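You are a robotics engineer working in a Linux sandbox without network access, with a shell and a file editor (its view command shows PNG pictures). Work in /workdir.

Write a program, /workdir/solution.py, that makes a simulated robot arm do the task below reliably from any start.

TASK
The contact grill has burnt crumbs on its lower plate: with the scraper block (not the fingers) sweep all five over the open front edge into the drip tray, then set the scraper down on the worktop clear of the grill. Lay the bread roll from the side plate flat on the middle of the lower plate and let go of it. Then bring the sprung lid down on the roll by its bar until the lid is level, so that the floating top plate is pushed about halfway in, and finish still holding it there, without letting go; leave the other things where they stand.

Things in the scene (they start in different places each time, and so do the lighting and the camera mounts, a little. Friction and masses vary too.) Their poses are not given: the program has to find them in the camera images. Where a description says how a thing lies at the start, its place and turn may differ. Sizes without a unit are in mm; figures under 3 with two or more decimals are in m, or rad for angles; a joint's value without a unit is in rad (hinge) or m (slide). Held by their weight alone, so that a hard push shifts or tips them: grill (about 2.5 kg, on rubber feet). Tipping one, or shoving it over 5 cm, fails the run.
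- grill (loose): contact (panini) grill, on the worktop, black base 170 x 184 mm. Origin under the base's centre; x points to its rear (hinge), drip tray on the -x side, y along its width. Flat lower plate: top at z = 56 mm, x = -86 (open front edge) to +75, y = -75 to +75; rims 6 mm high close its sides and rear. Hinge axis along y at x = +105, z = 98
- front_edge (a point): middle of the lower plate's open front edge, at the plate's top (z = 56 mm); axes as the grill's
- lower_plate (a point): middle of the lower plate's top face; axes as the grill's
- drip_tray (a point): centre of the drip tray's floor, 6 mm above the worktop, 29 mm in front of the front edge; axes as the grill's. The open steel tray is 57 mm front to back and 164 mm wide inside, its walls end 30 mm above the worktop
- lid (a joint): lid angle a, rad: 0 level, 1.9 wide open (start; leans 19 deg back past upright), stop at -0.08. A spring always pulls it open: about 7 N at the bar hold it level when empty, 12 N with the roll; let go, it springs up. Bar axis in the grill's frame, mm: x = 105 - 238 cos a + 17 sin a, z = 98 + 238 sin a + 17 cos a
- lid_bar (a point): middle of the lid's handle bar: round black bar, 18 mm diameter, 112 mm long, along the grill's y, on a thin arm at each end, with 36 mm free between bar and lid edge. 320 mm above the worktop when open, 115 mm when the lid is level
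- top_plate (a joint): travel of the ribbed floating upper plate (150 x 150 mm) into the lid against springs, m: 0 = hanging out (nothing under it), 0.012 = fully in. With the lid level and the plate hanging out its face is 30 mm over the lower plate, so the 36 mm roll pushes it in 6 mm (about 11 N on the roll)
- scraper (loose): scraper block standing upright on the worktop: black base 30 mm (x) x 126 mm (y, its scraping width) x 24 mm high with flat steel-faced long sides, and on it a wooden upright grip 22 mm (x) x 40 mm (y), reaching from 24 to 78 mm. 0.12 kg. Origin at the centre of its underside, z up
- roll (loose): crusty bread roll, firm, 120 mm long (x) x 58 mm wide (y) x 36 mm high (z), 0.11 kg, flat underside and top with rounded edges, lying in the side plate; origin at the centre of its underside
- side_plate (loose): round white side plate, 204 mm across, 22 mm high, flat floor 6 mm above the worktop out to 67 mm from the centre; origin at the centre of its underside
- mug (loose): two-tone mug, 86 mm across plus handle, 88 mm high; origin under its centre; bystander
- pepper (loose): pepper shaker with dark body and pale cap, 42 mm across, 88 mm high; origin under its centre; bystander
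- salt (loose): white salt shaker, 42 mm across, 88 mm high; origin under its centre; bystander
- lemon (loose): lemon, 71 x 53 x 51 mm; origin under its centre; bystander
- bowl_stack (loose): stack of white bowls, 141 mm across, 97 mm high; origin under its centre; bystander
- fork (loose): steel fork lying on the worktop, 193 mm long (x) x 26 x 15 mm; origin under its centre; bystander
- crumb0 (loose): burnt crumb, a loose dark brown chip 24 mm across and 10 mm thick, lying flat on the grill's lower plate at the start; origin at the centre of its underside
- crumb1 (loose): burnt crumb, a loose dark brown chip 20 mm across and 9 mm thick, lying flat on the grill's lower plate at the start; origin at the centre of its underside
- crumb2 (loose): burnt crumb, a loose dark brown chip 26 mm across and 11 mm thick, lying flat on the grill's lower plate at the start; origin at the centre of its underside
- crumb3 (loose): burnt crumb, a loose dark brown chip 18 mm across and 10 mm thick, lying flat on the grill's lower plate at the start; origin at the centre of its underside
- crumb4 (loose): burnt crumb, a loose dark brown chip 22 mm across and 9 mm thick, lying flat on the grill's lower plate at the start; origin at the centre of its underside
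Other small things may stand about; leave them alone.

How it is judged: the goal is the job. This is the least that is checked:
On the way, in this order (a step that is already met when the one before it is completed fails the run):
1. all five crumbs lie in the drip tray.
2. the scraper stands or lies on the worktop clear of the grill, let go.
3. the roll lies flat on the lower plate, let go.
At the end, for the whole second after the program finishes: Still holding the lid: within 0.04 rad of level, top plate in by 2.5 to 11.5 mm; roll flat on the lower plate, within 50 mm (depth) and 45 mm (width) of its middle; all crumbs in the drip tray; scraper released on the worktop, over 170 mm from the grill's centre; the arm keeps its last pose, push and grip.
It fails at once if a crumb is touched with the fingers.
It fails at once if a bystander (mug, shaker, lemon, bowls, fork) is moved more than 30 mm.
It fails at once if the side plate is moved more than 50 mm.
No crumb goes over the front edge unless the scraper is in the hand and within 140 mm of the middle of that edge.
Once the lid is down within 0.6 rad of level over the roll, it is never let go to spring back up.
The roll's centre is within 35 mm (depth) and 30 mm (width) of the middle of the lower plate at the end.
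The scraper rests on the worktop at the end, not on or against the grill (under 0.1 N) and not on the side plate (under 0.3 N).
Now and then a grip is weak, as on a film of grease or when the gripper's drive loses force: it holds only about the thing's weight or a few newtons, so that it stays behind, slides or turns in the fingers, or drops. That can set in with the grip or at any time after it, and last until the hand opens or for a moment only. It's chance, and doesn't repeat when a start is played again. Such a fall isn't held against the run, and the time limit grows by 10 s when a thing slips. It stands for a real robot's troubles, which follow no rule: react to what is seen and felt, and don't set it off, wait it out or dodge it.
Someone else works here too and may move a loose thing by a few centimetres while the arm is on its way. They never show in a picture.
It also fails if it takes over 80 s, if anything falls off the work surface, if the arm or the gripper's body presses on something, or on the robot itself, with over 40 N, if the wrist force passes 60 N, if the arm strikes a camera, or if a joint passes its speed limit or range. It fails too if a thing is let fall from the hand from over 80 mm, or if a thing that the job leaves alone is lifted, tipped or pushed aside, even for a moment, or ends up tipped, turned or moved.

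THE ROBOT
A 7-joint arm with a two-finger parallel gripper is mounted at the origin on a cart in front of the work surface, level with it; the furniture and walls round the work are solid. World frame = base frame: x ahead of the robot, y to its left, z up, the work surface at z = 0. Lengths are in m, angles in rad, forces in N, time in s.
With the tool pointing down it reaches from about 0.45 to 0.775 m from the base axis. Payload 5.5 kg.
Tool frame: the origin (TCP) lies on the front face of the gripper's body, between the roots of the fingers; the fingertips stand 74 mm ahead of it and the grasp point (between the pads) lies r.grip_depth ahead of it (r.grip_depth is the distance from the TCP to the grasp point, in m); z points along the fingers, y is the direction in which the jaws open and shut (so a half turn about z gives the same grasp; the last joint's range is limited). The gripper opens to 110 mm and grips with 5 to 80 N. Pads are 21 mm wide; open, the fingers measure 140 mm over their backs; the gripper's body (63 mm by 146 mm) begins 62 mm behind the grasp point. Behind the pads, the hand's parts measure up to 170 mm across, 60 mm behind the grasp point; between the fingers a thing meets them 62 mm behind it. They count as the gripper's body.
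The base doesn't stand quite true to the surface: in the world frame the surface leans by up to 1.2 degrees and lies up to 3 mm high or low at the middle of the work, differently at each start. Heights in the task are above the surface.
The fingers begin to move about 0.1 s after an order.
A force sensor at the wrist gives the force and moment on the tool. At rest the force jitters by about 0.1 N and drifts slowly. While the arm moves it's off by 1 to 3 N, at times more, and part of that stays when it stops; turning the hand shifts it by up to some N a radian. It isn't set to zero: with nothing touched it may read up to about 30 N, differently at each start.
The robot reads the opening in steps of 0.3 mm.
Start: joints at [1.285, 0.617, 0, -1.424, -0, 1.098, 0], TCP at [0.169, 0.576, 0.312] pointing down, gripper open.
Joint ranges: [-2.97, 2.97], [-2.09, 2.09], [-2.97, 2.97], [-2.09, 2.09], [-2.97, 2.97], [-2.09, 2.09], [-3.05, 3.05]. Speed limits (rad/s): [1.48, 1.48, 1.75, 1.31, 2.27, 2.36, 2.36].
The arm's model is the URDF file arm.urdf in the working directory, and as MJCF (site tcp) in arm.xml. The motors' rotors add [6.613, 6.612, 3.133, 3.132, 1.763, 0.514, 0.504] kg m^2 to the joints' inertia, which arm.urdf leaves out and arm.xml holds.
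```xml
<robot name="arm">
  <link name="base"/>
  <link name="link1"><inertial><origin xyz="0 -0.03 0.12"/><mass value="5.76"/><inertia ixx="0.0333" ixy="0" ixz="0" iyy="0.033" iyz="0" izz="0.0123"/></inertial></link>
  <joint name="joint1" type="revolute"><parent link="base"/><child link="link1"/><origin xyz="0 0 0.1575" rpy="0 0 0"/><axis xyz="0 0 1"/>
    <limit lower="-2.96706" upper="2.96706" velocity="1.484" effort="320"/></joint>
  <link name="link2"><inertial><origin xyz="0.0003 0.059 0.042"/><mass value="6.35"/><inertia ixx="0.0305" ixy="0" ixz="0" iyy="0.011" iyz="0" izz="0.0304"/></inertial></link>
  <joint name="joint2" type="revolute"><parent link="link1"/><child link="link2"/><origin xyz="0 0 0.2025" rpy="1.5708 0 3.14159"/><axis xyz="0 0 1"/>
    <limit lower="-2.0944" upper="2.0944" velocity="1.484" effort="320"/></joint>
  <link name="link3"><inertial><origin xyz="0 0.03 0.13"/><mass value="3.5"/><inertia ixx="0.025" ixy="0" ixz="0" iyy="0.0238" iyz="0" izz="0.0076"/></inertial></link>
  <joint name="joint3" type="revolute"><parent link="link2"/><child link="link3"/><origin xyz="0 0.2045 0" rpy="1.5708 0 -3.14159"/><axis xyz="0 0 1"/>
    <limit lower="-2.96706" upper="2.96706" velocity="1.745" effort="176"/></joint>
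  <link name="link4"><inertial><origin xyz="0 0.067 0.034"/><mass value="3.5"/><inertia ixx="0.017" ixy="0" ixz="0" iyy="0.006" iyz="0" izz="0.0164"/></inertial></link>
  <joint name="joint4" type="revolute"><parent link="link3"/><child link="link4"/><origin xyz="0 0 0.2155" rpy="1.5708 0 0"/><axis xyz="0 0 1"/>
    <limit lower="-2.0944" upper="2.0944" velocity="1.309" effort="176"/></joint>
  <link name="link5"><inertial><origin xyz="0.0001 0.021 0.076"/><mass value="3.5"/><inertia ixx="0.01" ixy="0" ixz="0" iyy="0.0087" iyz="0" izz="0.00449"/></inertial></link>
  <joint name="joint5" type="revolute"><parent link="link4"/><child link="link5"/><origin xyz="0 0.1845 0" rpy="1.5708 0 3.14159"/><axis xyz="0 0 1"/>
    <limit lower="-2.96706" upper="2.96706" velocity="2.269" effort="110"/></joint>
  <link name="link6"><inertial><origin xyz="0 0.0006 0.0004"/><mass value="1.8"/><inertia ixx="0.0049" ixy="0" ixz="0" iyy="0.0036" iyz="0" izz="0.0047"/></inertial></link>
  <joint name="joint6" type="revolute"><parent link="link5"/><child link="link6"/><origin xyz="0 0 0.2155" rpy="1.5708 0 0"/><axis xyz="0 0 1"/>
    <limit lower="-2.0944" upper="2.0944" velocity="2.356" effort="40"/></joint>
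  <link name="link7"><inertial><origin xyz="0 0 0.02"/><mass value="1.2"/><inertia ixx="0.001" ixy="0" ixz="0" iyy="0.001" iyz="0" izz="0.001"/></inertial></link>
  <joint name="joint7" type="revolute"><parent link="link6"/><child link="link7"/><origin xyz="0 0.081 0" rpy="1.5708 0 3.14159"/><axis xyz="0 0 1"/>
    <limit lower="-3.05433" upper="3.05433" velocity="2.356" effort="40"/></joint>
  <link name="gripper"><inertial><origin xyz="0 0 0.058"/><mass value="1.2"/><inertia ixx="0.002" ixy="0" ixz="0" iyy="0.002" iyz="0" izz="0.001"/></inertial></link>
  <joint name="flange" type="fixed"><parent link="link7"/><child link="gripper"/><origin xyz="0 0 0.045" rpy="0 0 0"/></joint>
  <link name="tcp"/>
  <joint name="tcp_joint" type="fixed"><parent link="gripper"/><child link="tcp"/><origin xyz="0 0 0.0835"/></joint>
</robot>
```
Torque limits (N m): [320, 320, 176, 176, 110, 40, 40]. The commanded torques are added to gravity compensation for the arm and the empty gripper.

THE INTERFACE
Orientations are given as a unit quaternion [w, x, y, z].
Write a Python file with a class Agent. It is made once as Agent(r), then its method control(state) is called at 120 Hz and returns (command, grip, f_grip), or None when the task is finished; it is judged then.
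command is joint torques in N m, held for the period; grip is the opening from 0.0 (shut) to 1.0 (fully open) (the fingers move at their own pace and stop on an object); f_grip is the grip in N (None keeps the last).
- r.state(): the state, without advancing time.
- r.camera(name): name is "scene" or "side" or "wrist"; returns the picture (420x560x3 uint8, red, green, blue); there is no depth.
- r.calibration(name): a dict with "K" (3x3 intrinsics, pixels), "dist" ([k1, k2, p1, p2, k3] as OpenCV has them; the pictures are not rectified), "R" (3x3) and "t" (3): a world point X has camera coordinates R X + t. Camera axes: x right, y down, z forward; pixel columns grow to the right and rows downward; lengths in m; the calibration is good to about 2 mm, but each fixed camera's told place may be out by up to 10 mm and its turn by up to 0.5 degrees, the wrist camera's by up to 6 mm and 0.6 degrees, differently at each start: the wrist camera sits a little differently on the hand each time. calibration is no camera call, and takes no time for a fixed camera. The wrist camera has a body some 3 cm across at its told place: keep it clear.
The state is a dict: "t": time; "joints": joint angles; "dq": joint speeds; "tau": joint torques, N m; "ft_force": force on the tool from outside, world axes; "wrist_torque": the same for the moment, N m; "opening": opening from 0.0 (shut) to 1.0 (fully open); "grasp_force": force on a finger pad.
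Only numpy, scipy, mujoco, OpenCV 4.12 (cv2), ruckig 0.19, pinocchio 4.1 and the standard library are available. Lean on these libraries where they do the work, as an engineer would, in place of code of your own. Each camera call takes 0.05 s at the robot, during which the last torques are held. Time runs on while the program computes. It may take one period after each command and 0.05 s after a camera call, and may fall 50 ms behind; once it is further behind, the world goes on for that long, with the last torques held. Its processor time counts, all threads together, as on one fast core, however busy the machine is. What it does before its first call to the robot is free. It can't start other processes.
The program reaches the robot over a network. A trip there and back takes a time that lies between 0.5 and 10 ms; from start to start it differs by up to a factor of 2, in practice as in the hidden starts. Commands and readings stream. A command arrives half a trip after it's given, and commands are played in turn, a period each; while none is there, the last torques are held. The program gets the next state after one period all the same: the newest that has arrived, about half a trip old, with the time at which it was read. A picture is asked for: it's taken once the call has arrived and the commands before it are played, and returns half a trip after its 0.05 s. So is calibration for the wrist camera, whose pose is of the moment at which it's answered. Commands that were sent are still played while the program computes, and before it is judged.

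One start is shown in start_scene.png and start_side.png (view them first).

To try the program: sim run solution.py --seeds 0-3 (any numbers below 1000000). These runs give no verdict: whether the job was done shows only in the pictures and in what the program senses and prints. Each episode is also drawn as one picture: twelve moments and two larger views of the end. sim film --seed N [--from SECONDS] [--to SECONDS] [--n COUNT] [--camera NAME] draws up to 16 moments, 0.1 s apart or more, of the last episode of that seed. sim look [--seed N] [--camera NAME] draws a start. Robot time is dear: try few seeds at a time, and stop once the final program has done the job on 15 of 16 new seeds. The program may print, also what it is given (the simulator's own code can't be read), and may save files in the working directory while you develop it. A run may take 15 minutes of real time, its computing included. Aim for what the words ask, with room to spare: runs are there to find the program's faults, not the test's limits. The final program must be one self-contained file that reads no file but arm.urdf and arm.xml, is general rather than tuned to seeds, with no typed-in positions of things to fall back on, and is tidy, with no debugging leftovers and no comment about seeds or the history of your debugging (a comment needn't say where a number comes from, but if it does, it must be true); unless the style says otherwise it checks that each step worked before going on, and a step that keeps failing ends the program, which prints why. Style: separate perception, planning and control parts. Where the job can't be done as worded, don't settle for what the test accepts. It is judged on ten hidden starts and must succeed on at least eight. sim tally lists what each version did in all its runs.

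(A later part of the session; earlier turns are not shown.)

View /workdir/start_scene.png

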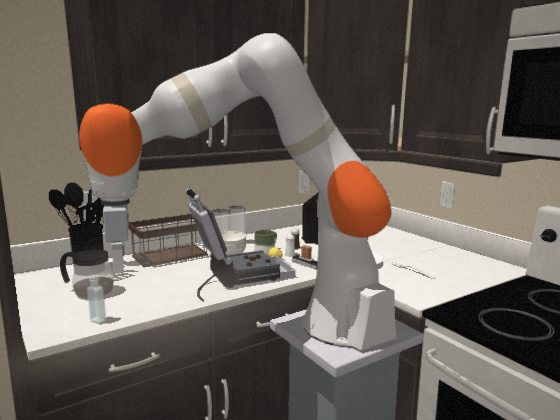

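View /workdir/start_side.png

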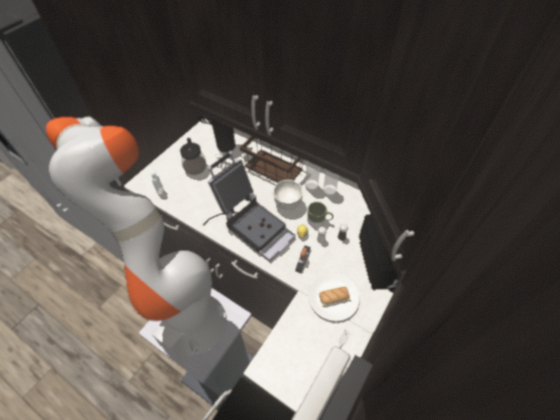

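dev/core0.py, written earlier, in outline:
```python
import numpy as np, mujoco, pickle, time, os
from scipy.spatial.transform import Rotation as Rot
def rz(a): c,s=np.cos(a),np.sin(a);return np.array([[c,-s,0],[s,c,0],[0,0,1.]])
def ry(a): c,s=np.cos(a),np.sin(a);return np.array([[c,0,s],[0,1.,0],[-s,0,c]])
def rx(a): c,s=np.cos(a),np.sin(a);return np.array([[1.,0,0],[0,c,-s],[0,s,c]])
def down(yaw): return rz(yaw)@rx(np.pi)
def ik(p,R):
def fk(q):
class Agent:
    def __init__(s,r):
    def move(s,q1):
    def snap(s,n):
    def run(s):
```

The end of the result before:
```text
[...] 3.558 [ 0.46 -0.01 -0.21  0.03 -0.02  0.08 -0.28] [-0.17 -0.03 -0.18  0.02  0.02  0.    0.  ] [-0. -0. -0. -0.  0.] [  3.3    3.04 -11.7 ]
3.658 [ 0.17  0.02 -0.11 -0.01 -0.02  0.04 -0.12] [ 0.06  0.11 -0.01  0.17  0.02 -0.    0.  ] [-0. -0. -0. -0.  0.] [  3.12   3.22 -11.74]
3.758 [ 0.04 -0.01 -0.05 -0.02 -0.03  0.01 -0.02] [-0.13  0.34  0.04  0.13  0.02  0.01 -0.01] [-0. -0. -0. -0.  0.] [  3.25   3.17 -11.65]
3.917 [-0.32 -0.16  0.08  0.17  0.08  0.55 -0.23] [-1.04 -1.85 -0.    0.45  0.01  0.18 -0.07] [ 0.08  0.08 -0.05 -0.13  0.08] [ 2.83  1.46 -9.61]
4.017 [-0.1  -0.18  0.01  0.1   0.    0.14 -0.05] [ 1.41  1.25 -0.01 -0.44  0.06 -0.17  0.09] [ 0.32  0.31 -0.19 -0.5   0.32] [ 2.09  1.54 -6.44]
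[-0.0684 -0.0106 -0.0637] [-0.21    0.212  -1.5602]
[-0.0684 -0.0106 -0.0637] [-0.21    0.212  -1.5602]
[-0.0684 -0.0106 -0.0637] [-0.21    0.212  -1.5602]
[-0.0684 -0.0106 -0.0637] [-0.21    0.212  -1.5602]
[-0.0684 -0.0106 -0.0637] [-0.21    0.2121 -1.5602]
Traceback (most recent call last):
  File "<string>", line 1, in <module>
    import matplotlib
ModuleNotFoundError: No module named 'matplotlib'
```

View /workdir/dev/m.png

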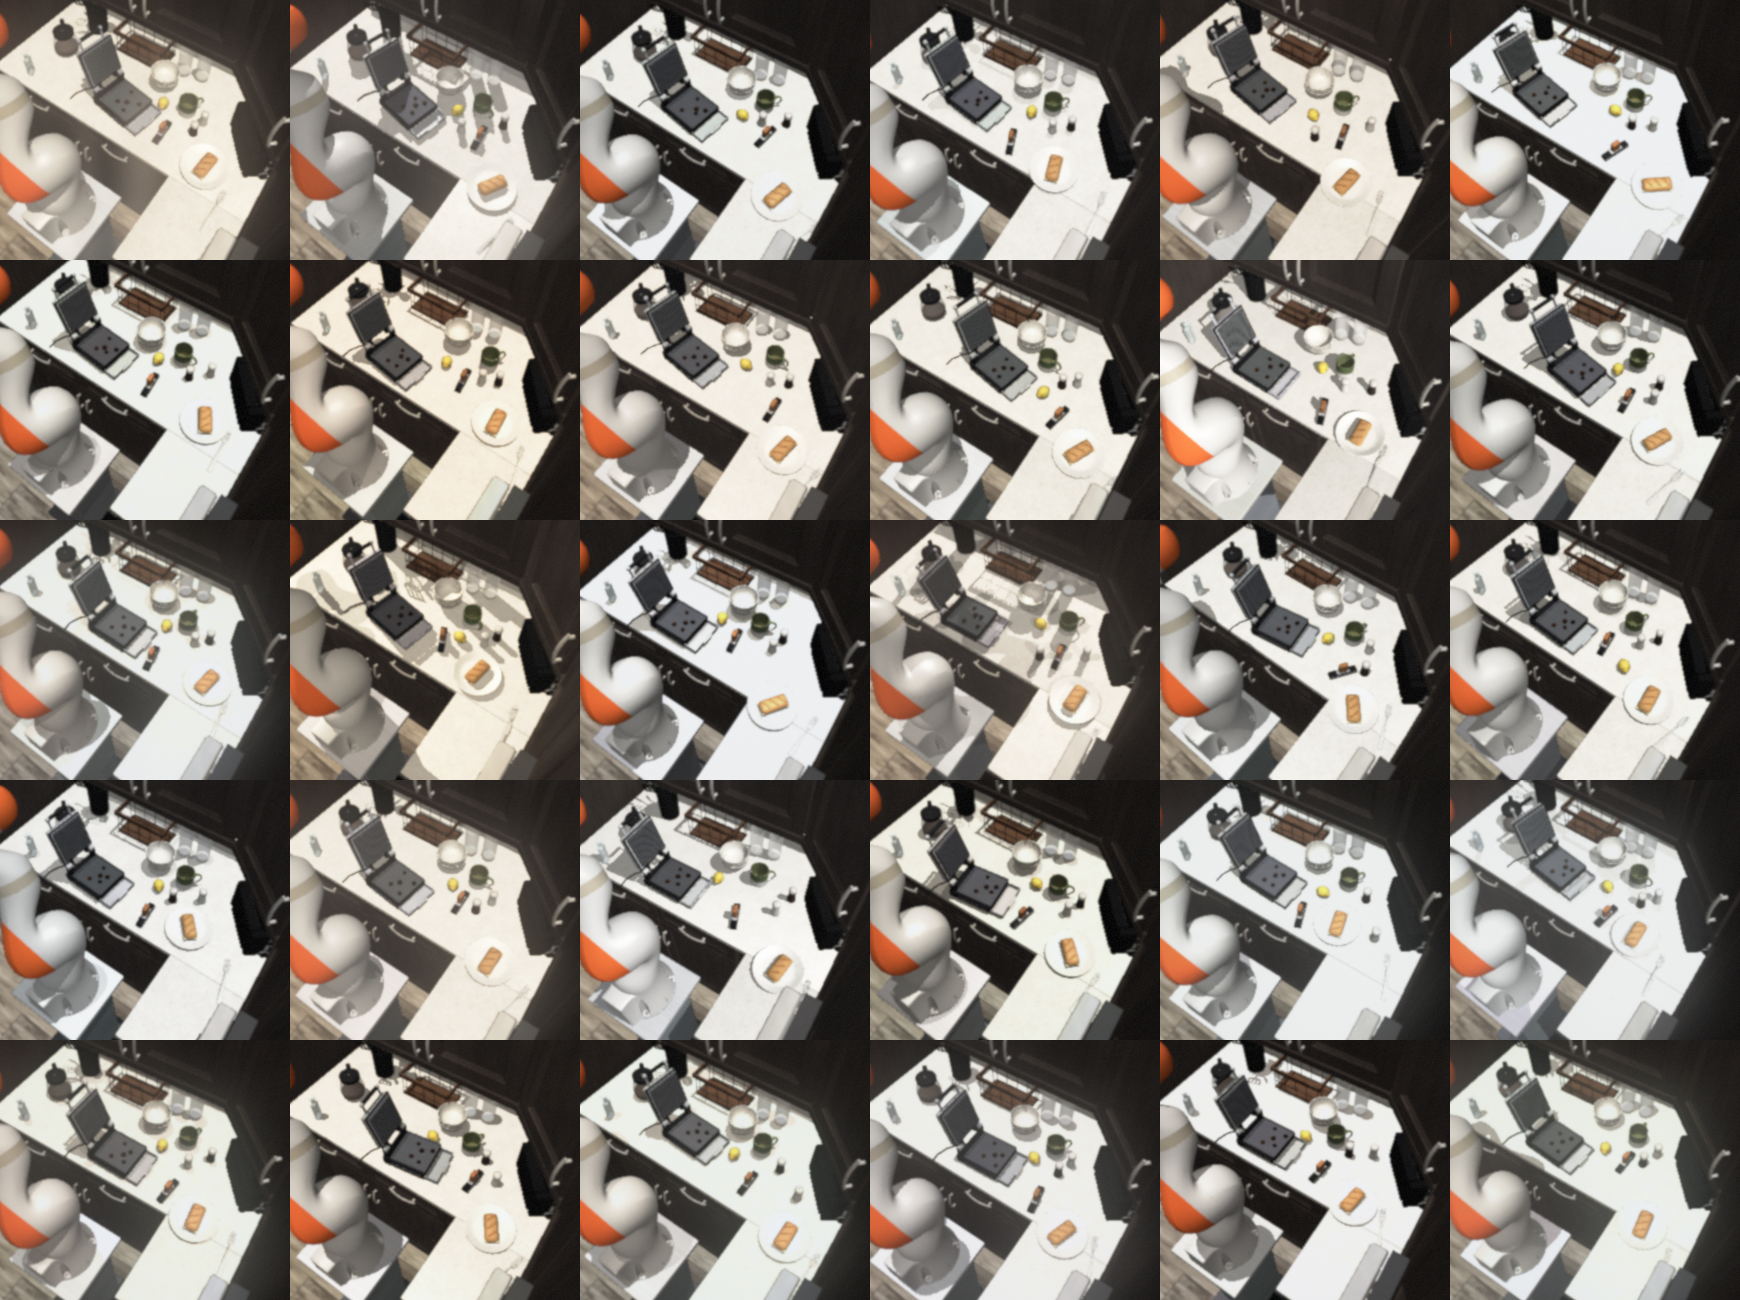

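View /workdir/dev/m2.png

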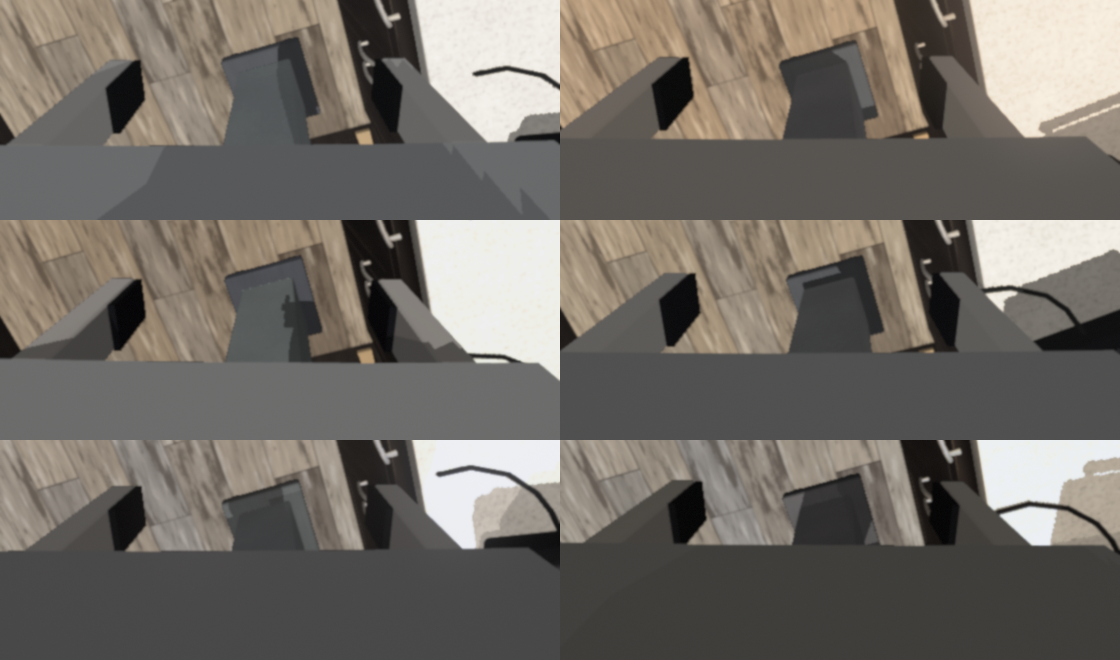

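```bash
cd /workdir; cat > dev/d.py <<'E'
import pickle,numpy as np,cv2
P=pickle.load(open('dev/v0.pkl','rb'))['pics']
g=lambda i:(255*(i[...,::-1]/255.)**.65).astype('u1')
def z(i,x,y,w): return cv2.resize(g(P[i]['img'][y:y+w,x:x+w]),(640,640),interpolation=cv2.INTER_CUBIC)
cv2.imwrite('dev/m.png',np.vstack([np.hstack([z(4,120,95,260),z(5,245,170,150),z(6,190,90,160)]),np.hstack([z(2,0,0,300),z(7,130,180,130),z(3,130,170,250)])]))
E
python dev/d.py
```

View /workdir/dev/m.png

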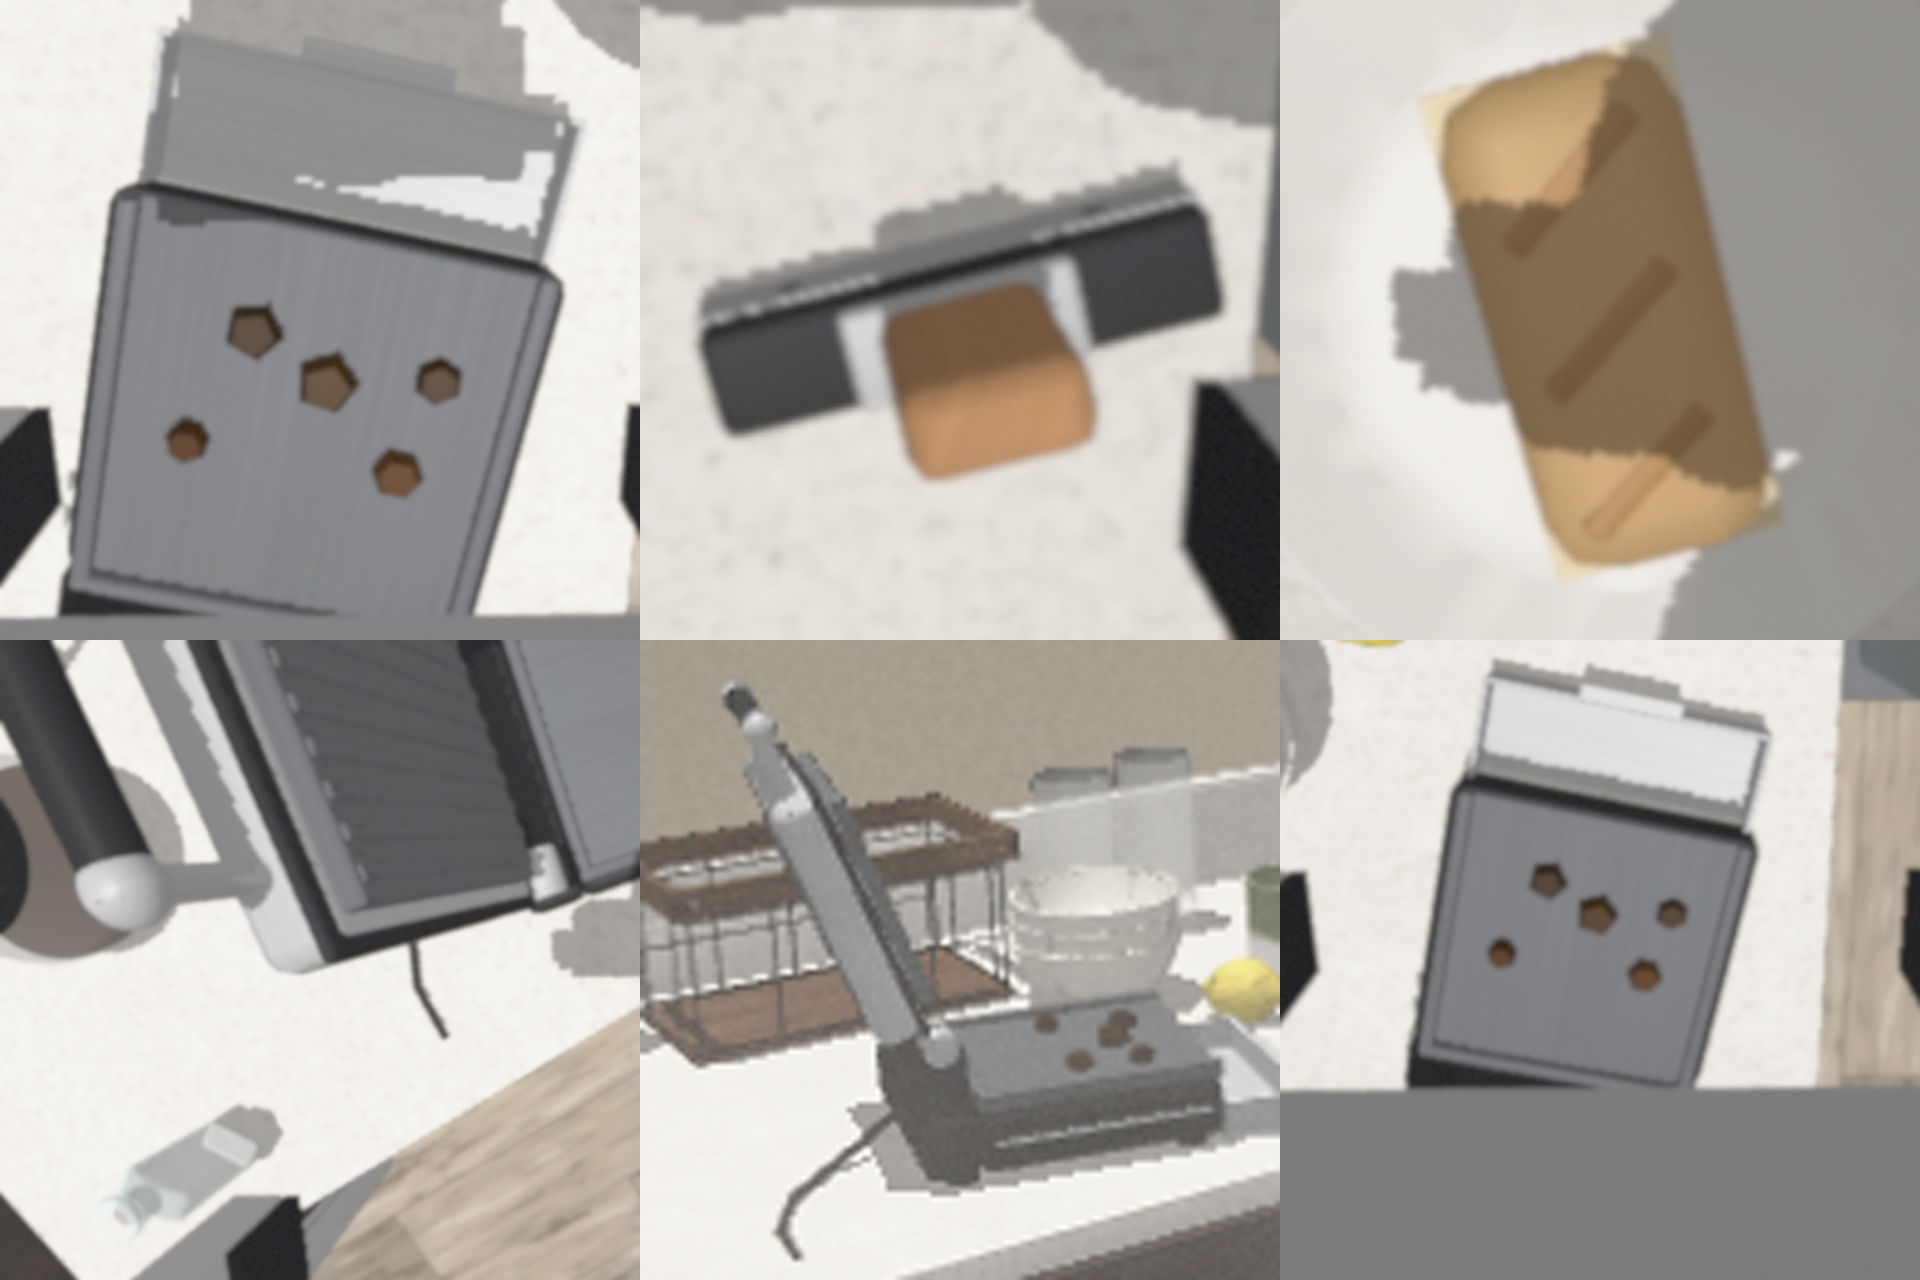

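```bash
cd /workdir; cat > dev/e.py <<'E'
import pickle,numpy as np,cv2,sys
sys.path.insert(0,'dev');from core0 import *
P=pickle.load(open('dev/v0.pkl','rb'))['pics']
g=lambda i:(255*(i[...,::-1]/255.)**.6).astype('u1')
p=P[6];c=p['cal'];x,R=fk(p['q'])
def proj(c,X):
    P=X@c['R'].T+c['t'];u=P[...,:2]/P[...,2:];u=u*(1+c['dist'][0]*(u**2).sum(-1,keepdims=True));return u*c['K'][0,0]+c['K'][:2,2]
im=np.max([q['img'] for q in P[2:7]],0)
o=cv2.resize(g(im),None,fx=6,fy=6,interpolation=cv2.INTER_CUBIC)
for X in [(a,b,z) for a in(-.0105,.0105) for b in(-.055,.055,-.07,.07) for z in(.049,.074)]+[(-.0315,y,0) for y in np.linspace(-.073,.073,21)]:
    u=(proj(c,x+R@X)+.5)*6;cv2.circle(o,tuple(u.astype(int)),4,(0,0,255),-1)
cv2.imwrite('dev/m.png',np.hstack([o[1450:2200,100:1000],o[1450:2200,2100:3000]]))
E
python dev/e.py
```

View /workdir/dev/m.png

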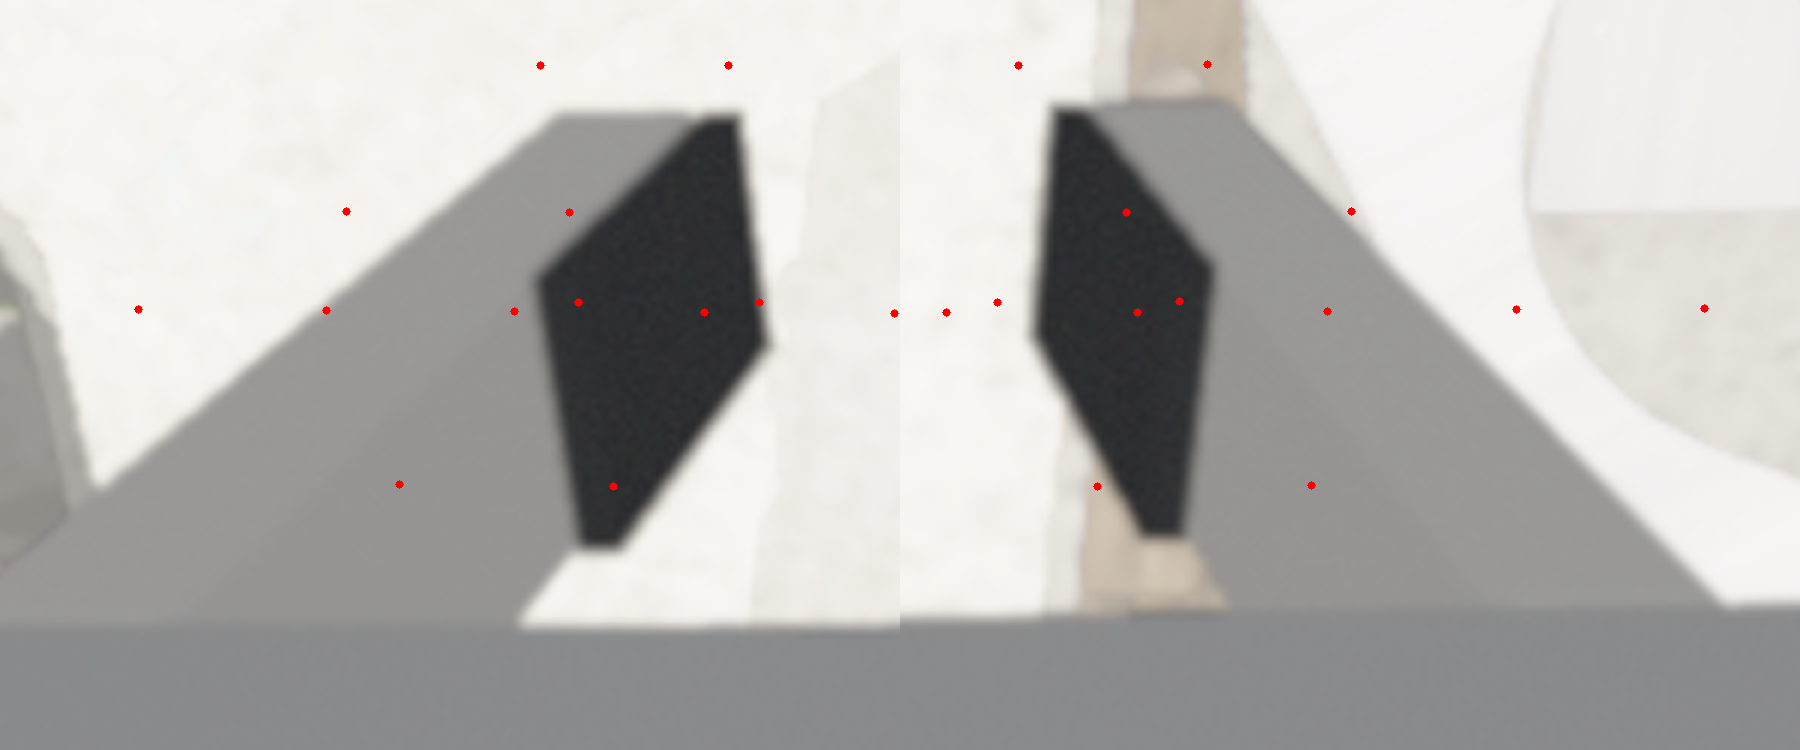

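```bash
cd /workdir; cat > dev/p0_head.py <<'E'
"""Scrape a contact grill clean, load a roll and press the lid down on it.

Parts, in order: known geometry, perception (pictures to poses), planning (poses to
joint trajectories), control (trajectories to torques) and the job that sequences them.
Poses are 4x4 matrices in the world frame. A hand pose has the tool's axes and its origin
at the grasp point. Units are m, rad, N and s.
"""
from collections import namedtuple
from functools import cached_property
from itertools import product

import cv2
import numpy as np
import pinocchio as pin
import ruckig
from scipy.spatial.transform import Rotation

cv2.setNumThreads(1)

# ======================================================================================
# Known geometry
# ======================================================================================

DT = 1 / 120
JOINT_RANGE = np.array([2.97, 2.09, 2.97, 2.09, 2.97, 2.09, 3.05])
JOINT_SPEED = np.array([1.48, 1.48, 1.75, 1.31, 2.27, 2.36, 2.36])
SHOULDER = np.array([0.0, 0.0, 0.36])
UPPER_ARM, FOREARM = 0.42, 0.40
GRIP_DEPTH = 0.0615
HAND_LENGTH = 0.2095 + GRIP_DEPTH       # wrist centre to grasp point
JAW_STROKE = 0.110

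# The fixed kitchen: the worktop within reach, and the wall cabinets' fronts as
# (outward direction from the robot, distance).
WORKTOP = np.array([(0.325, 0.55), (0.75, 0.55), (0.75, -0.75), (0.0, -0.75),
                    (0.0, -0.275), (0.325, -0.275)], np.float32)
CABINETS = [(np.array([1.0, 0.0]), 0.635), (np.array([0.707, -0.707]), 0.655),
            (np.array([0.0, -1.0]), 0.585)]
CABINET_BOTTOM = 0.365
HANDLE_BOTTOM, HANDLE_DEPTH = 0.445, 0.035
WRIST_RADIUS = 0.072

PLATE_Z, PLATE_FRONT, PLATE_REAR, PLATE_HALF_WIDTH = 0.056, -0.086, 0.075, 0.075
PLATE_MIDDLE = np.array([(PLATE_FRONT + PLATE_REAR) / 2, 0.0, PLATE_Z])
TRAY_Z, TRAY_FRONT, TRAY_HALF_WIDTH = 0.006, -0.144, 0.082
SIDE_PLATE_Z, SIDE_PLATE_RADIUS = 0.006, 0.102
LID_OPEN, BAR_RADIUS = 1.9, 0.009
SCRAPER_HALF_DEPTH, SCRAPER_HALF_WIDTH = 0.015, 0.063
X, Y, Z = np.eye(3)


class StepFailed(Exception):
    """An attempt went wrong in a way that another attempt may put right."""


class JobFailed(Exception):
    """The job cannot go on."""


def pose(position=(0, 0, 0), rotvec=(0, 0, 0)):
    T = np.eye(4)
    T[:3, :3] = pin.exp3(np.asarray(rotvec, float))
    T[:3, 3] = position
    return T


def turn(rotvec):
    return pose(rotvec=rotvec)


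def apply(T, points):
    return np.asarray(points) @ T[:3, :3].T + T[:3, 3]


def relative(frame, T):
    return np.linalg.inv(frame) @ T


def yaw_of(T):
    """Heading of a thing, taken from its y axis so that it survives tipping about y."""
    return np.arctan2(-T[0, 1], T[1, 1])


def difference(A, B):
    """Distance and angle between two poses."""
    D = relative(A, B)
    return np.linalg.norm(D[:3, 3]), np.linalg.norm(pin.log3(D[:3, :3]))


def bar_position(angle):
    """Middle of the lid's bar in the grill's frame."""
    c, s = np.cos(angle), np.sin(angle)
    return np.stack([0.105 - 0.238 * c + 0.017 * s, 0 * c, 0.098 + 0.238 * s + 0.017 * c], -1)


def worktop_margin(point):
    return cv2.pointPolygonTest(WORKTOP, (float(point[0]), float(point[1])), True)


E
cat > dev/p1_perc.py <<'E'
# ======================================================================================
# Perception
# ======================================================================================

# A model is a list of convex parts. Each part stands out from its surroundings in one
# channel of the picture; `keep` picks the stretches of its outline that can be trusted.
Part = namedtuple("Part", "vertices channel keep", defaults=[None])
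Fit = namedtuple("Fit", "pose support")     # support: share of the outline found in place
Blob = namedtuple("Blob", "centre area pixel")


def box(xs, ys, zs):
    return np.array(list(product(xs, ys, zs)))


def rounded_box(half_x, half_y, bottom, top, radius):
    ball = box(*[(-1, 0, 1)] * 3).astype(float)
    ball /= np.maximum(np.linalg.norm(ball, axis=1, keepdims=True), 1)
    core = box((radius - half_x, half_x - radius), (radius - half_y, half_y - radius),
               (bottom + radius, top - radius))
    return (core[:, None] + radius * ball).reshape(-1, 3)


def bar_vertices():
    around = np.linspace(0, 2 * np.pi, 20, endpoint=False)
    return bar_position(LID_OPEN) + np.array(
        [(BAR_RADIUS * np.cos(a), y, BAR_RADIUS * np.sin(a))
         for a in around for y in (-0.056, 0.056)])


PADS = [Part(box((-0.0105, 0.0105), (side * 0.055, side * 0.058), (-0.0125, 0.0125)), "dark")
        for side in (-1, 1)]
GRILL_BASE = [
    Part(np.vstack([box((-0.085, 0.085), (-0.086, 0.086), (0.030, 0.050)),
                    box((PLATE_FRONT, 0.083), (-0.083, 0.083), (PLATE_Z,)),
                    box((-0.075, 0.083), (-0.083, 0.083), (0.062,))]), "dark",
         lambda p: (abs(p[:, 0]) < 0.065) | ((p[:, 0] < 0) & (abs(p[:, 1]) < 0.065))),
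    Part(np.vstack([box((PLATE_FRONT,), (-0.083, 0.083), (PLATE_Z,)),
                    box((0.083,), (-0.083, 0.083), (0.062,))]), "light",
         lambda p: abs(p[:, 1]) < 0.065)]
OPEN_LID = [Part(apply(pose((0.105, 0, 0.098), LID_OPEN * Y),
                       box((-0.193, -0.025), (-0.086, 0.086), (-0.005, 0.015))), "dark",
                 lambda p: p[:, 2] > 0.14)]
OPEN_BAR = [Part(bar_vertices(), "dark")]
SCRAPER = [Part(rounded_box(0.011, 0.020, 0.026, 0.078, 0.005), "warm"),
           Part(box((-0.015, 0.015), (-0.063, 0.063), (0.018, 0.024)), "dark",
                lambda p: abs(p[:, 1]) > 0.032)]
ROLL = [Part(np.vstack([rounded_box(0.060, 0.029, 0.0, 0.036, 0.015),
                        box((-0.057, 0.057), (-0.027, 0.027), (0.002,))]), "warm")]


class View:
    """A picture with its camera model. `blockers` are convex vertex sets that hide the scene."""

    def __init__(self, image, calibration, camera=None, blockers=()):
        self.image, self.blockers = image, blockers
        self.K, self.dist = np.asarray(calibration["K"]), np.asarray(calibration["dist"])
        if camera is None:
            camera = np.linalg.inv(pose(calibration["t"], pin.log3(np.asarray(calibration["R"]))))
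        self.camera, self.from_world = camera, np.linalg.inv(camera)

    def project(self, points):
        p = apply(self.from_world, points)
        depth = np.maximum(p[..., 2], 0.01)
        x, y = np.clip(p[..., 0] / depth, -2, 2), np.clip(p[..., 1] / depth, -2, 2)
        k1, k2, p1, p2, k3 = self.dist
        r2 = x * x + y * y
        scale = 1 + r2 * (k1 + r2 * (k2 + r2 * k3)) + 2 * (p1 * y + p2 * x)
        return (np.stack([x * scale + p2 * r2, y * scale + p1 * r2], -1) * np.diag(self.K)[:2]
                + self.K[:2, 2])

    def rays(self, pixels):
        xy = cv2.undistortPoints(np.asarray(pixels, float).reshape(-1, 1, 2), self.K, self.dist)
        return np.c_[xy[:, 0], np.ones(len(xy))] @ self.camera[:3, :3].T

    def on_level(self, pixels, height):
        rays, origin = self.rays(pixels), self.camera[:3, 3]
        return origin + rays * (height - origin[2]) / rays[:, 2:]

    def sample(self, channel, pixels):
        """Values of a channel at a 2-D array of pixel positions."""
        return cv2.remap(getattr(self, channel), pixels.astype(np.float32), None,
                         cv2.INTER_LINEAR, borderMode=cv2.BORDER_REPLICATE)

    @cached_property
    def visible(self):
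        mask = np.zeros(self.image.shape[:2], np.uint8)
        mask[1:-1, 1:-1] = 1
        for vertices in self.blockers:
            cv2.fillConvexPoly(mask, cv2.convexHull(self.project(vertices).astype(np.int32)), 0)
        return cv2.erode(mask, np.ones((9, 9), np.uint8))

    @cached_property
    def colours(self):
        """Red, green and blue, scaled so that the white worktop is 1 in each."""
        pixels = self.image[::6, ::6].reshape(-1, 3)
        whiteness = pixels.min(1)
        white = np.median(pixels[whiteness >= np.percentile(whiteness, 88)], 0)
        smooth = cv2.GaussianBlur(self.image.astype(np.float32), (0, 0), 0.7)
        return [plane / float(max(w, 1)) for plane, w in zip(cv2.split(smooth), white)]

    @cached_property
    def light(self):
        return np.sqrt(sum(self.colours) / 3)

    @cached_property
    def dark(self):
        return 1 - self.light

    @cached_property
    def warm(self):
        """High on brown and orange; zero on grey, yellow and green."""
        red, green, blue = self.colours
        return np.maximum(np.minimum(red - blue, 3 * (red - green) - 0.3 * (red - blue)), 0) / (
            red + blue + 0.08)


def outline(part, T, view, spacing):
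    """Points on a part's outline, in the part's frame, and their outward picture normals."""
    pixels = view.project(apply(T, part.vertices))
    hull = cv2.convexHull(pixels.astype(np.float32), returnPoints=False)[:, 0]
    start, end = hull, np.roll(hull, -1)
    steps = pixels[end] - pixels[start]
    lengths = np.linalg.norm(steps, axis=1) + 1e-9
    covered = np.cumsum(lengths)
    along = np.arange(spacing / 2, covered[-1], spacing)
    edge = np.searchsorted(covered, along)
    left = ((covered[edge] - along) / lengths[edge])[:, None]
    points = left * part.vertices[start[edge]] + (1 - left) * part.vertices[end[edge]]
    normals = steps[edge][:, ::-1] * (1, -1) / lengths[edge, None]
    keep = part.keep(points) if part.keep else slice(None)
    return points[keep], normals[keep]


def square_grid(reach, step):
    ticks = step * np.arange(-round(reach / step), round(reach / step) + 1)
    return box(ticks, ticks, (0.0,))


def search(model, view, guesses, shifts, gap=3.0, spacing=8.0):
    """Best of all guesses under all world shifts, by contrast across the model's outline."""
    best_score, best = -np.inf, guesses[0]
    for T in guesses:
        total, seen, count = np.zeros(len(shifts)), 0, 1
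        for part in model:
            points, normals = outline(part, T, view, spacing)
            if len(points):
                pixels = view.project(apply(T, points) + shifts[:, None])
                contrast = (view.sample(part.channel, pixels - gap * normals)
                            - view.sample(part.channel, pixels + gap * normals))
                visible = view.sample("visible", pixels)
                total += (np.tanh(contrast / 0.15) * visible).sum(1)
                seen, count = seen + visible.sum(1), count + len(points)
        scores = total / np.maximum(seen, 0.6 * count)
        if scores.max() > best_score:
            best_score, best = scores.max(), pose(shifts[scores.argmax()]) @ T
    return best


def match_edges(part, T, view, reach):
    """For each visible outline point, the edge found within `reach` pixels along its normal."""
    points, normals = outline(part, T, view, 3.0)
    if not len(points):
        return None
    pixels = view.project(apply(T, points))
    visible = view.sample("visible", pixels[None])[0] > 0
    if not visible.any():
        return None
    points, normals, pixels = points[visible], normals[visible], pixels[visible]
    offsets = np.arange(-reach - 1, reach + 1.1, 0.25)
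    profile = view.sample(part.channel, pixels[:, None] + offsets[:, None] * normals[:, None])
    drop, offsets = profile[:, :-8] - profile[:, 8:], offsets[4:-4]
    peak = (drop * (1 - 0.3 * (offsets / reach) ** 2)).argmax(1)
    strength = drop[np.arange(len(peak)), peak]
    around = np.maximum(drop - 0.6 * strength[:, None], 0) * (abs(offsets - offsets[peak, None]) < 2)
    offset = around @ offsets / (around.sum(1) + 1e-9)
    return points, normals, pixels + offset[:, None] * normals, strength > 0.025


def refine(model, views, start, sigma, prior=None, reaches=(7, 4, 3)):
    """Robust fit of a model's outline to picture edges.

    `sigma` says how far the pose may stray from `prior`: three shifts and three turns,
    in the model's own frame.
    """
    prior = start if prior is None else prior
    sigma = np.asarray(sigma, float)
    offset = relative(prior, start)
    x = np.r_[offset[:3, 3], pin.log3(offset[:3, :3])] / sigma

    def placed(x):
        return prior @ pose(*np.split(x * sigma, 2))

    def residuals(x):
        T = placed(x)
        return np.concatenate([((view.project(apply(T, points)) - edges) * normals).sum(1)
                               for view, (points, normals, edges, _) in matches])

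    for reach in reaches:
        matches = [(view, m) for view in views for part in model
                   if (m := match_edges(part, placed(x), view, reach))]
        if not matches:
            return Fit(start, 0.0)
        found = np.concatenate([m[3] for _, m in matches])
        r = residuals(x)
        J = np.stack([(residuals(x + 1e-3 * e) - r) / 1e-3 for e in np.eye(6)], 1)
        for _ in range(4):
            weight = 0.3 * found / (1 + (r / (0.3 * reach)) ** 2)
            step = -np.linalg.solve(J.T * weight @ J + np.eye(6), J.T @ (weight * r) + x)
            x, r = x + step, r + J @ step
    return Fit(placed(x), np.mean(found & (abs(r) < 2.0)))


def warm_blobs(view, height, threshold=0.13):
    """Brown patches, with their centres and areas measured on a level plane."""
    mask = ((view.warm > threshold) & (view.visible > 0)).astype(np.uint8)
    blobs = []
    for contour in cv2.findContours(mask, cv2.RETR_EXTERNAL, cv2.CHAIN_APPROX_NONE)[0]:
        if len(contour) >= 10:
            m = cv2.moments((1000 * view.on_level(contour, height)[:, :2]).astype(np.float32))
            if m["m00"] > 0:
                centre = np.array([m["m10"] / m["m00"] / 1000, m["m01"] / m["m00"] / 1000, height])
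                blobs.append(Blob(centre, m["m00"] * 1e-6, view.project(centre)))
    return [b for b in blobs if worktop_margin(b.centre) > 0]


def hand_blockers(jaw_width):
    """The gripper's body and fingers as the wrist camera sees them, in the hand's frame."""
    body = box((-0.023, 0.023), (-0.085, 0.085), (-GRIP_DEPTH,))
    return [body] + [box((-0.011, 0.011), (side * jaw_width / 2, side * (jaw_width / 2 + 0.015)),
                         (-GRIP_DEPTH, 0.0125)) for side in (-1, 1)]


def calibrate_mount(images, calibration, told):
    """The wrist camera's pose on the hand, from where it sees the wide-open finger pads."""
    model = [p._replace(vertices=apply(np.linalg.inv(told), p.vertices)) for p in PADS]
    view = View(np.max(images, 0), calibration, np.eye(4))
    start = search(model, view, [np.eye(4)], square_grid(0.008, 0.001), spacing=4)
    fit = refine(model, [view], start, [0.004] * 3 + [0.002, 0.002, 0.005], np.eye(4))
    return Fit(told @ np.linalg.inv(fit.pose), fit.support)


def spot_grill(view):
    """Rough pose of the open grill in an overview picture."""
    low, high = WORKTOP.min(0), WORKTOP.max(0)
    places = box(np.arange(low[0], high[0], 0.012), np.arange(low[1], high[1], 0.012), (0.0,))
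    places = places[[worktop_margin(p) > 0.06 for p in places]]
    plate = square_grid(0.06, 0.03) + PLATE_Z * Z
    darkness = view.sample("dark", view.project(places[:, None] + plate)).mean(1)
    guesses = [turn(yaw * Z) for yaw in np.radians(np.arange(0, 360, 6))]
    model = GRILL_BASE[:1] + OPEN_LID
    start = search(model, view, guesses, places[np.argsort(-darkness)[:250]], spacing=5)
    return refine(model, [view], start, (0.02, 0.02, 0.002, 0.005, 0.005, 0.1), reaches=(4, 3))


def track_grill(views, guess, reach=0.05):
    """Accurate pose of the grill near `guess`, from wrist pictures of its lower plate."""
    from_front = relative(guess, views[-1].camera)[0, 3] < PLATE_FRONT - 0.02
    model = GRILL_BASE if from_front else GRILL_BASE[:1]
    guesses = [guess @ turn(yaw * Z) for yaw in np.radians(np.arange(-12, 13, 3))]
    start = search(model, views[-1], guesses, square_grid(reach, 0.004), spacing=12)
    return refine(model, views, start, (0.02, 0.02, 0.004, 0.008, 0.008, 0.1))


def find_crumbs(view, grill):
    """Crumb patches on the lower plate and in the tray, centres in the grill's frame."""
    def patches(height, front, rear, half_width):
        level = apply(grill, ((front + rear) / 2, 0, height + 0.007))[2]
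        blobs = [b._replace(centre=apply(np.linalg.inv(grill), b.centre))
                 for b in warm_blobs(view, level, 0.08) if b.area > 0.7e-4]
        return [b for b in blobs if front < b.centre[0] < rear and abs(b.centre[1]) < half_width]

    return (patches(PLATE_Z, PLATE_FRONT, PLATE_REAR, PLATE_HALF_WIDTH),
            patches(TRAY_Z, TRAY_FRONT, PLATE_FRONT, TRAY_HALF_WIDTH))


E
cat > dev/viz.py <<'E'
import cv2,numpy as np
def overlay(S,view,items,scale=3,crop=True,size=640):
    o=cv2.resize((255*(view.image[...,::-1]/255.)**.7).astype('u1'),None,fx=scale,fy=scale,interpolation=cv2.INTER_CUBIC);A=[]
    for model,T in items:
        for part in model:
            p,n=S.outline(part,T,view,4);u=view.project(S.apply(T,p));A+=list(u)
            if not len(u): continue
            vis=view.sample('visible',u[None])[0]
            for a,v in zip((u+.5)*scale,vis): cv2.circle(o,tuple(int(x) for x in a),1,(0,255,0) if v else (0,0,255),-1)
    if crop and A:
        A=np.clip(np.array(A),0,[560,420])*scale;c=(A.min(0)+A.max(0))/2;w=int((A.max(0)-A.min(0)).max()+60)
        return cv2.resize(cv2.getRectSubPix(o,(w,w),tuple(map(float,c))),(size,size),interpolation=cv2.INTER_AREA)
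    return cv2.resize(o,(size,size*3//4),interpolation=cv2.INTER_AREA)
def sheet(ims,n=3,f='/workdir/dev/m.png'):
    ims=list(ims)
    while len(ims)%n: ims.append(ims[0]*0)
    cv2.imwrite(f,np.vstack([np.hstack(ims[i:i+n]) for i in range(0,len(ims),n)]))
E
cat dev/p0_head.py dev/p1_perc.py > dev/S.py; cat > dev/f.py <<'E'
import pickle,sys,time;sys.path.insert(0,'dev')
import S;from S import *;from viz import *;import core0
P=pickle.load(open(sys.argv[1],'rb'))['pics']
def hand(q):
    x,R=core0.fk(q);T=np.eye(4);T[:3,:3]=R;T[:3,3]=x+R[:,2]*GRIP_DEPTH;return T
def pr(n,f): print(n,f.pose[:3,3],Rotation.from_matrix(f.pose[:3,:3]).as_euler('ZYX',degrees=True),round(f.support,2),'%.3f'%(time.time()-t0))
told=relative(hand(P[3]['q']),View(P[3]['img'],P[3]['cal']).camera)
t0=time.time();f=calibrate_mount([P[3]['img'],P[4]['img']],P[3]['cal'],told);pr('mount',Fit(relative(told,f.pose),f.support));mount=f.pose
f=calibrate_mount([P[5]['img'],P[6]['img']],P[3]['cal'],told);pr('mount',Fit(relative(told,f.pose),f.support))
V={i:View(P[i]['img'],P[i]['cal'],hand(P[i]['q'])@mount,[apply(hand(P[i]['q']),b) for b in hand_blockers(.11)]) for i in range(2,7)}
side=View(P[0]['img'],P[0]['cal']);t0=time.time();g0=spot_grill(side);pr('spot',g0)
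print([(b.centre,round(b.area*1e4,1)) for b in warm_blobs(side,.04)])
for vs in([3],[4],[3,4]):
    t0=time.time();g=track_grill([V[i] for i in vs],g0.pose);pr('grill',g)
for i in(3,4):print([(b.centre,round(b.area*1e4,1)) for b in find_crumbs(V[i],g.pose)[0]])
ims=[overlay(S,side,[(GRILL_BASE[:1]+OPEN_LID,g0.pose)]),overlay(S,V[4],[(GRILL_BASE,g.pose),(PADS,hand(P[4]['q']))]),overlay(S,V[2],[(GRILL_BASE+OPEN_LID+OPEN_BAR,g.pose)])]
for M,i,h,a,z in((SCRAPER,3,.06,(5e-4,35e-4),0),(SCRAPER,5,.06,(5e-4,35e-4),0),(ROLL,6,.03,(40e-4,1e-2),.006)):
  for b in warm_blobs(V[i],h):
    if a[0]<b.area<a[1] and b.centre[1]<0:
        t0=time.time();s=search(M,V[i],[pose((*b.centre[:2],z),y*Z) for y in np.radians(np.arange(0,180,8))],square_grid(.012,.003));f=refine(M,[V[i]],s,(.02,.02,.004,.01,.01,.2));pr('obj %.1f'%(b.area*1e4),f);ims.append(overlay(S,V[i],[(M,f.pose)]))
sheet(ims)
# crumb triangulation
A=find_crumbs(V[3],g.pose)[0];B=find_crumbs(V[4],g.pose)[0];C=find_crumbs(V[2],g.pose)[0]
for a in C:
    M=0;b_=0
    for v,L in((V[3],A),(V[4],B),(V[2],C)):
        c=min(L,key=lambda c:np.linalg.norm(c.centre-a.centre));d=v.rays(c.pixel)[0];d/=np.linalg.norm(d);Q=np.eye(3)-np.outer(d,d);M=M+Q;b_=b_+Q@v.camera[:3,3]
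    print(np.linalg.solve(M,b_),a.centre)
E
python dev/f.py dev/v0.pkl
```

View /workdir/dev/m.png

```text
mount [-0.0019 -0.0032  0.0023] [0.1404 0.0049 0.011 ] 1.0 0.034
mount [-0.0019 -0.0032  0.0023] [0.14   0.0028 0.0107] 1.0 0.046
spot [ 0.5911 -0.5682  0.0001] [108.134    0.0169   0.0314] 0.46 0.100
[(array([ 0.3991, -0.3211,  0.04  ]), 54.8), (array([ 0.4155, -0.114 ,  0.04  ]), 10.1)]
grill [ 0.5431 -0.6162  0.0001] [96.134   0.0231  0.0272] 0.0 0.024
grill [ 0.5431 -0.6162  0.0001] [96.134   0.0231  0.0272] 0.0 0.038
grill [ 0.5431 -0.6162  0.0001] [96.134   0.0231  0.0272] 0.0 0.028
[]
[]
obj 8.4 [ 0.4169 -0.1224 -0.0052] [104.9878   0.1199   0.0223] 1.0 0.019
obj 14.1 [ 0.415  -0.1185 -0.0088] [104.6669  -0.1913  -0.21  ] 0.99 0.022
obj 61.6 [ 0.4203 -0.3213 -0.0019] [158.7585  -0.0724   0.0458] 1.0 0.015
```

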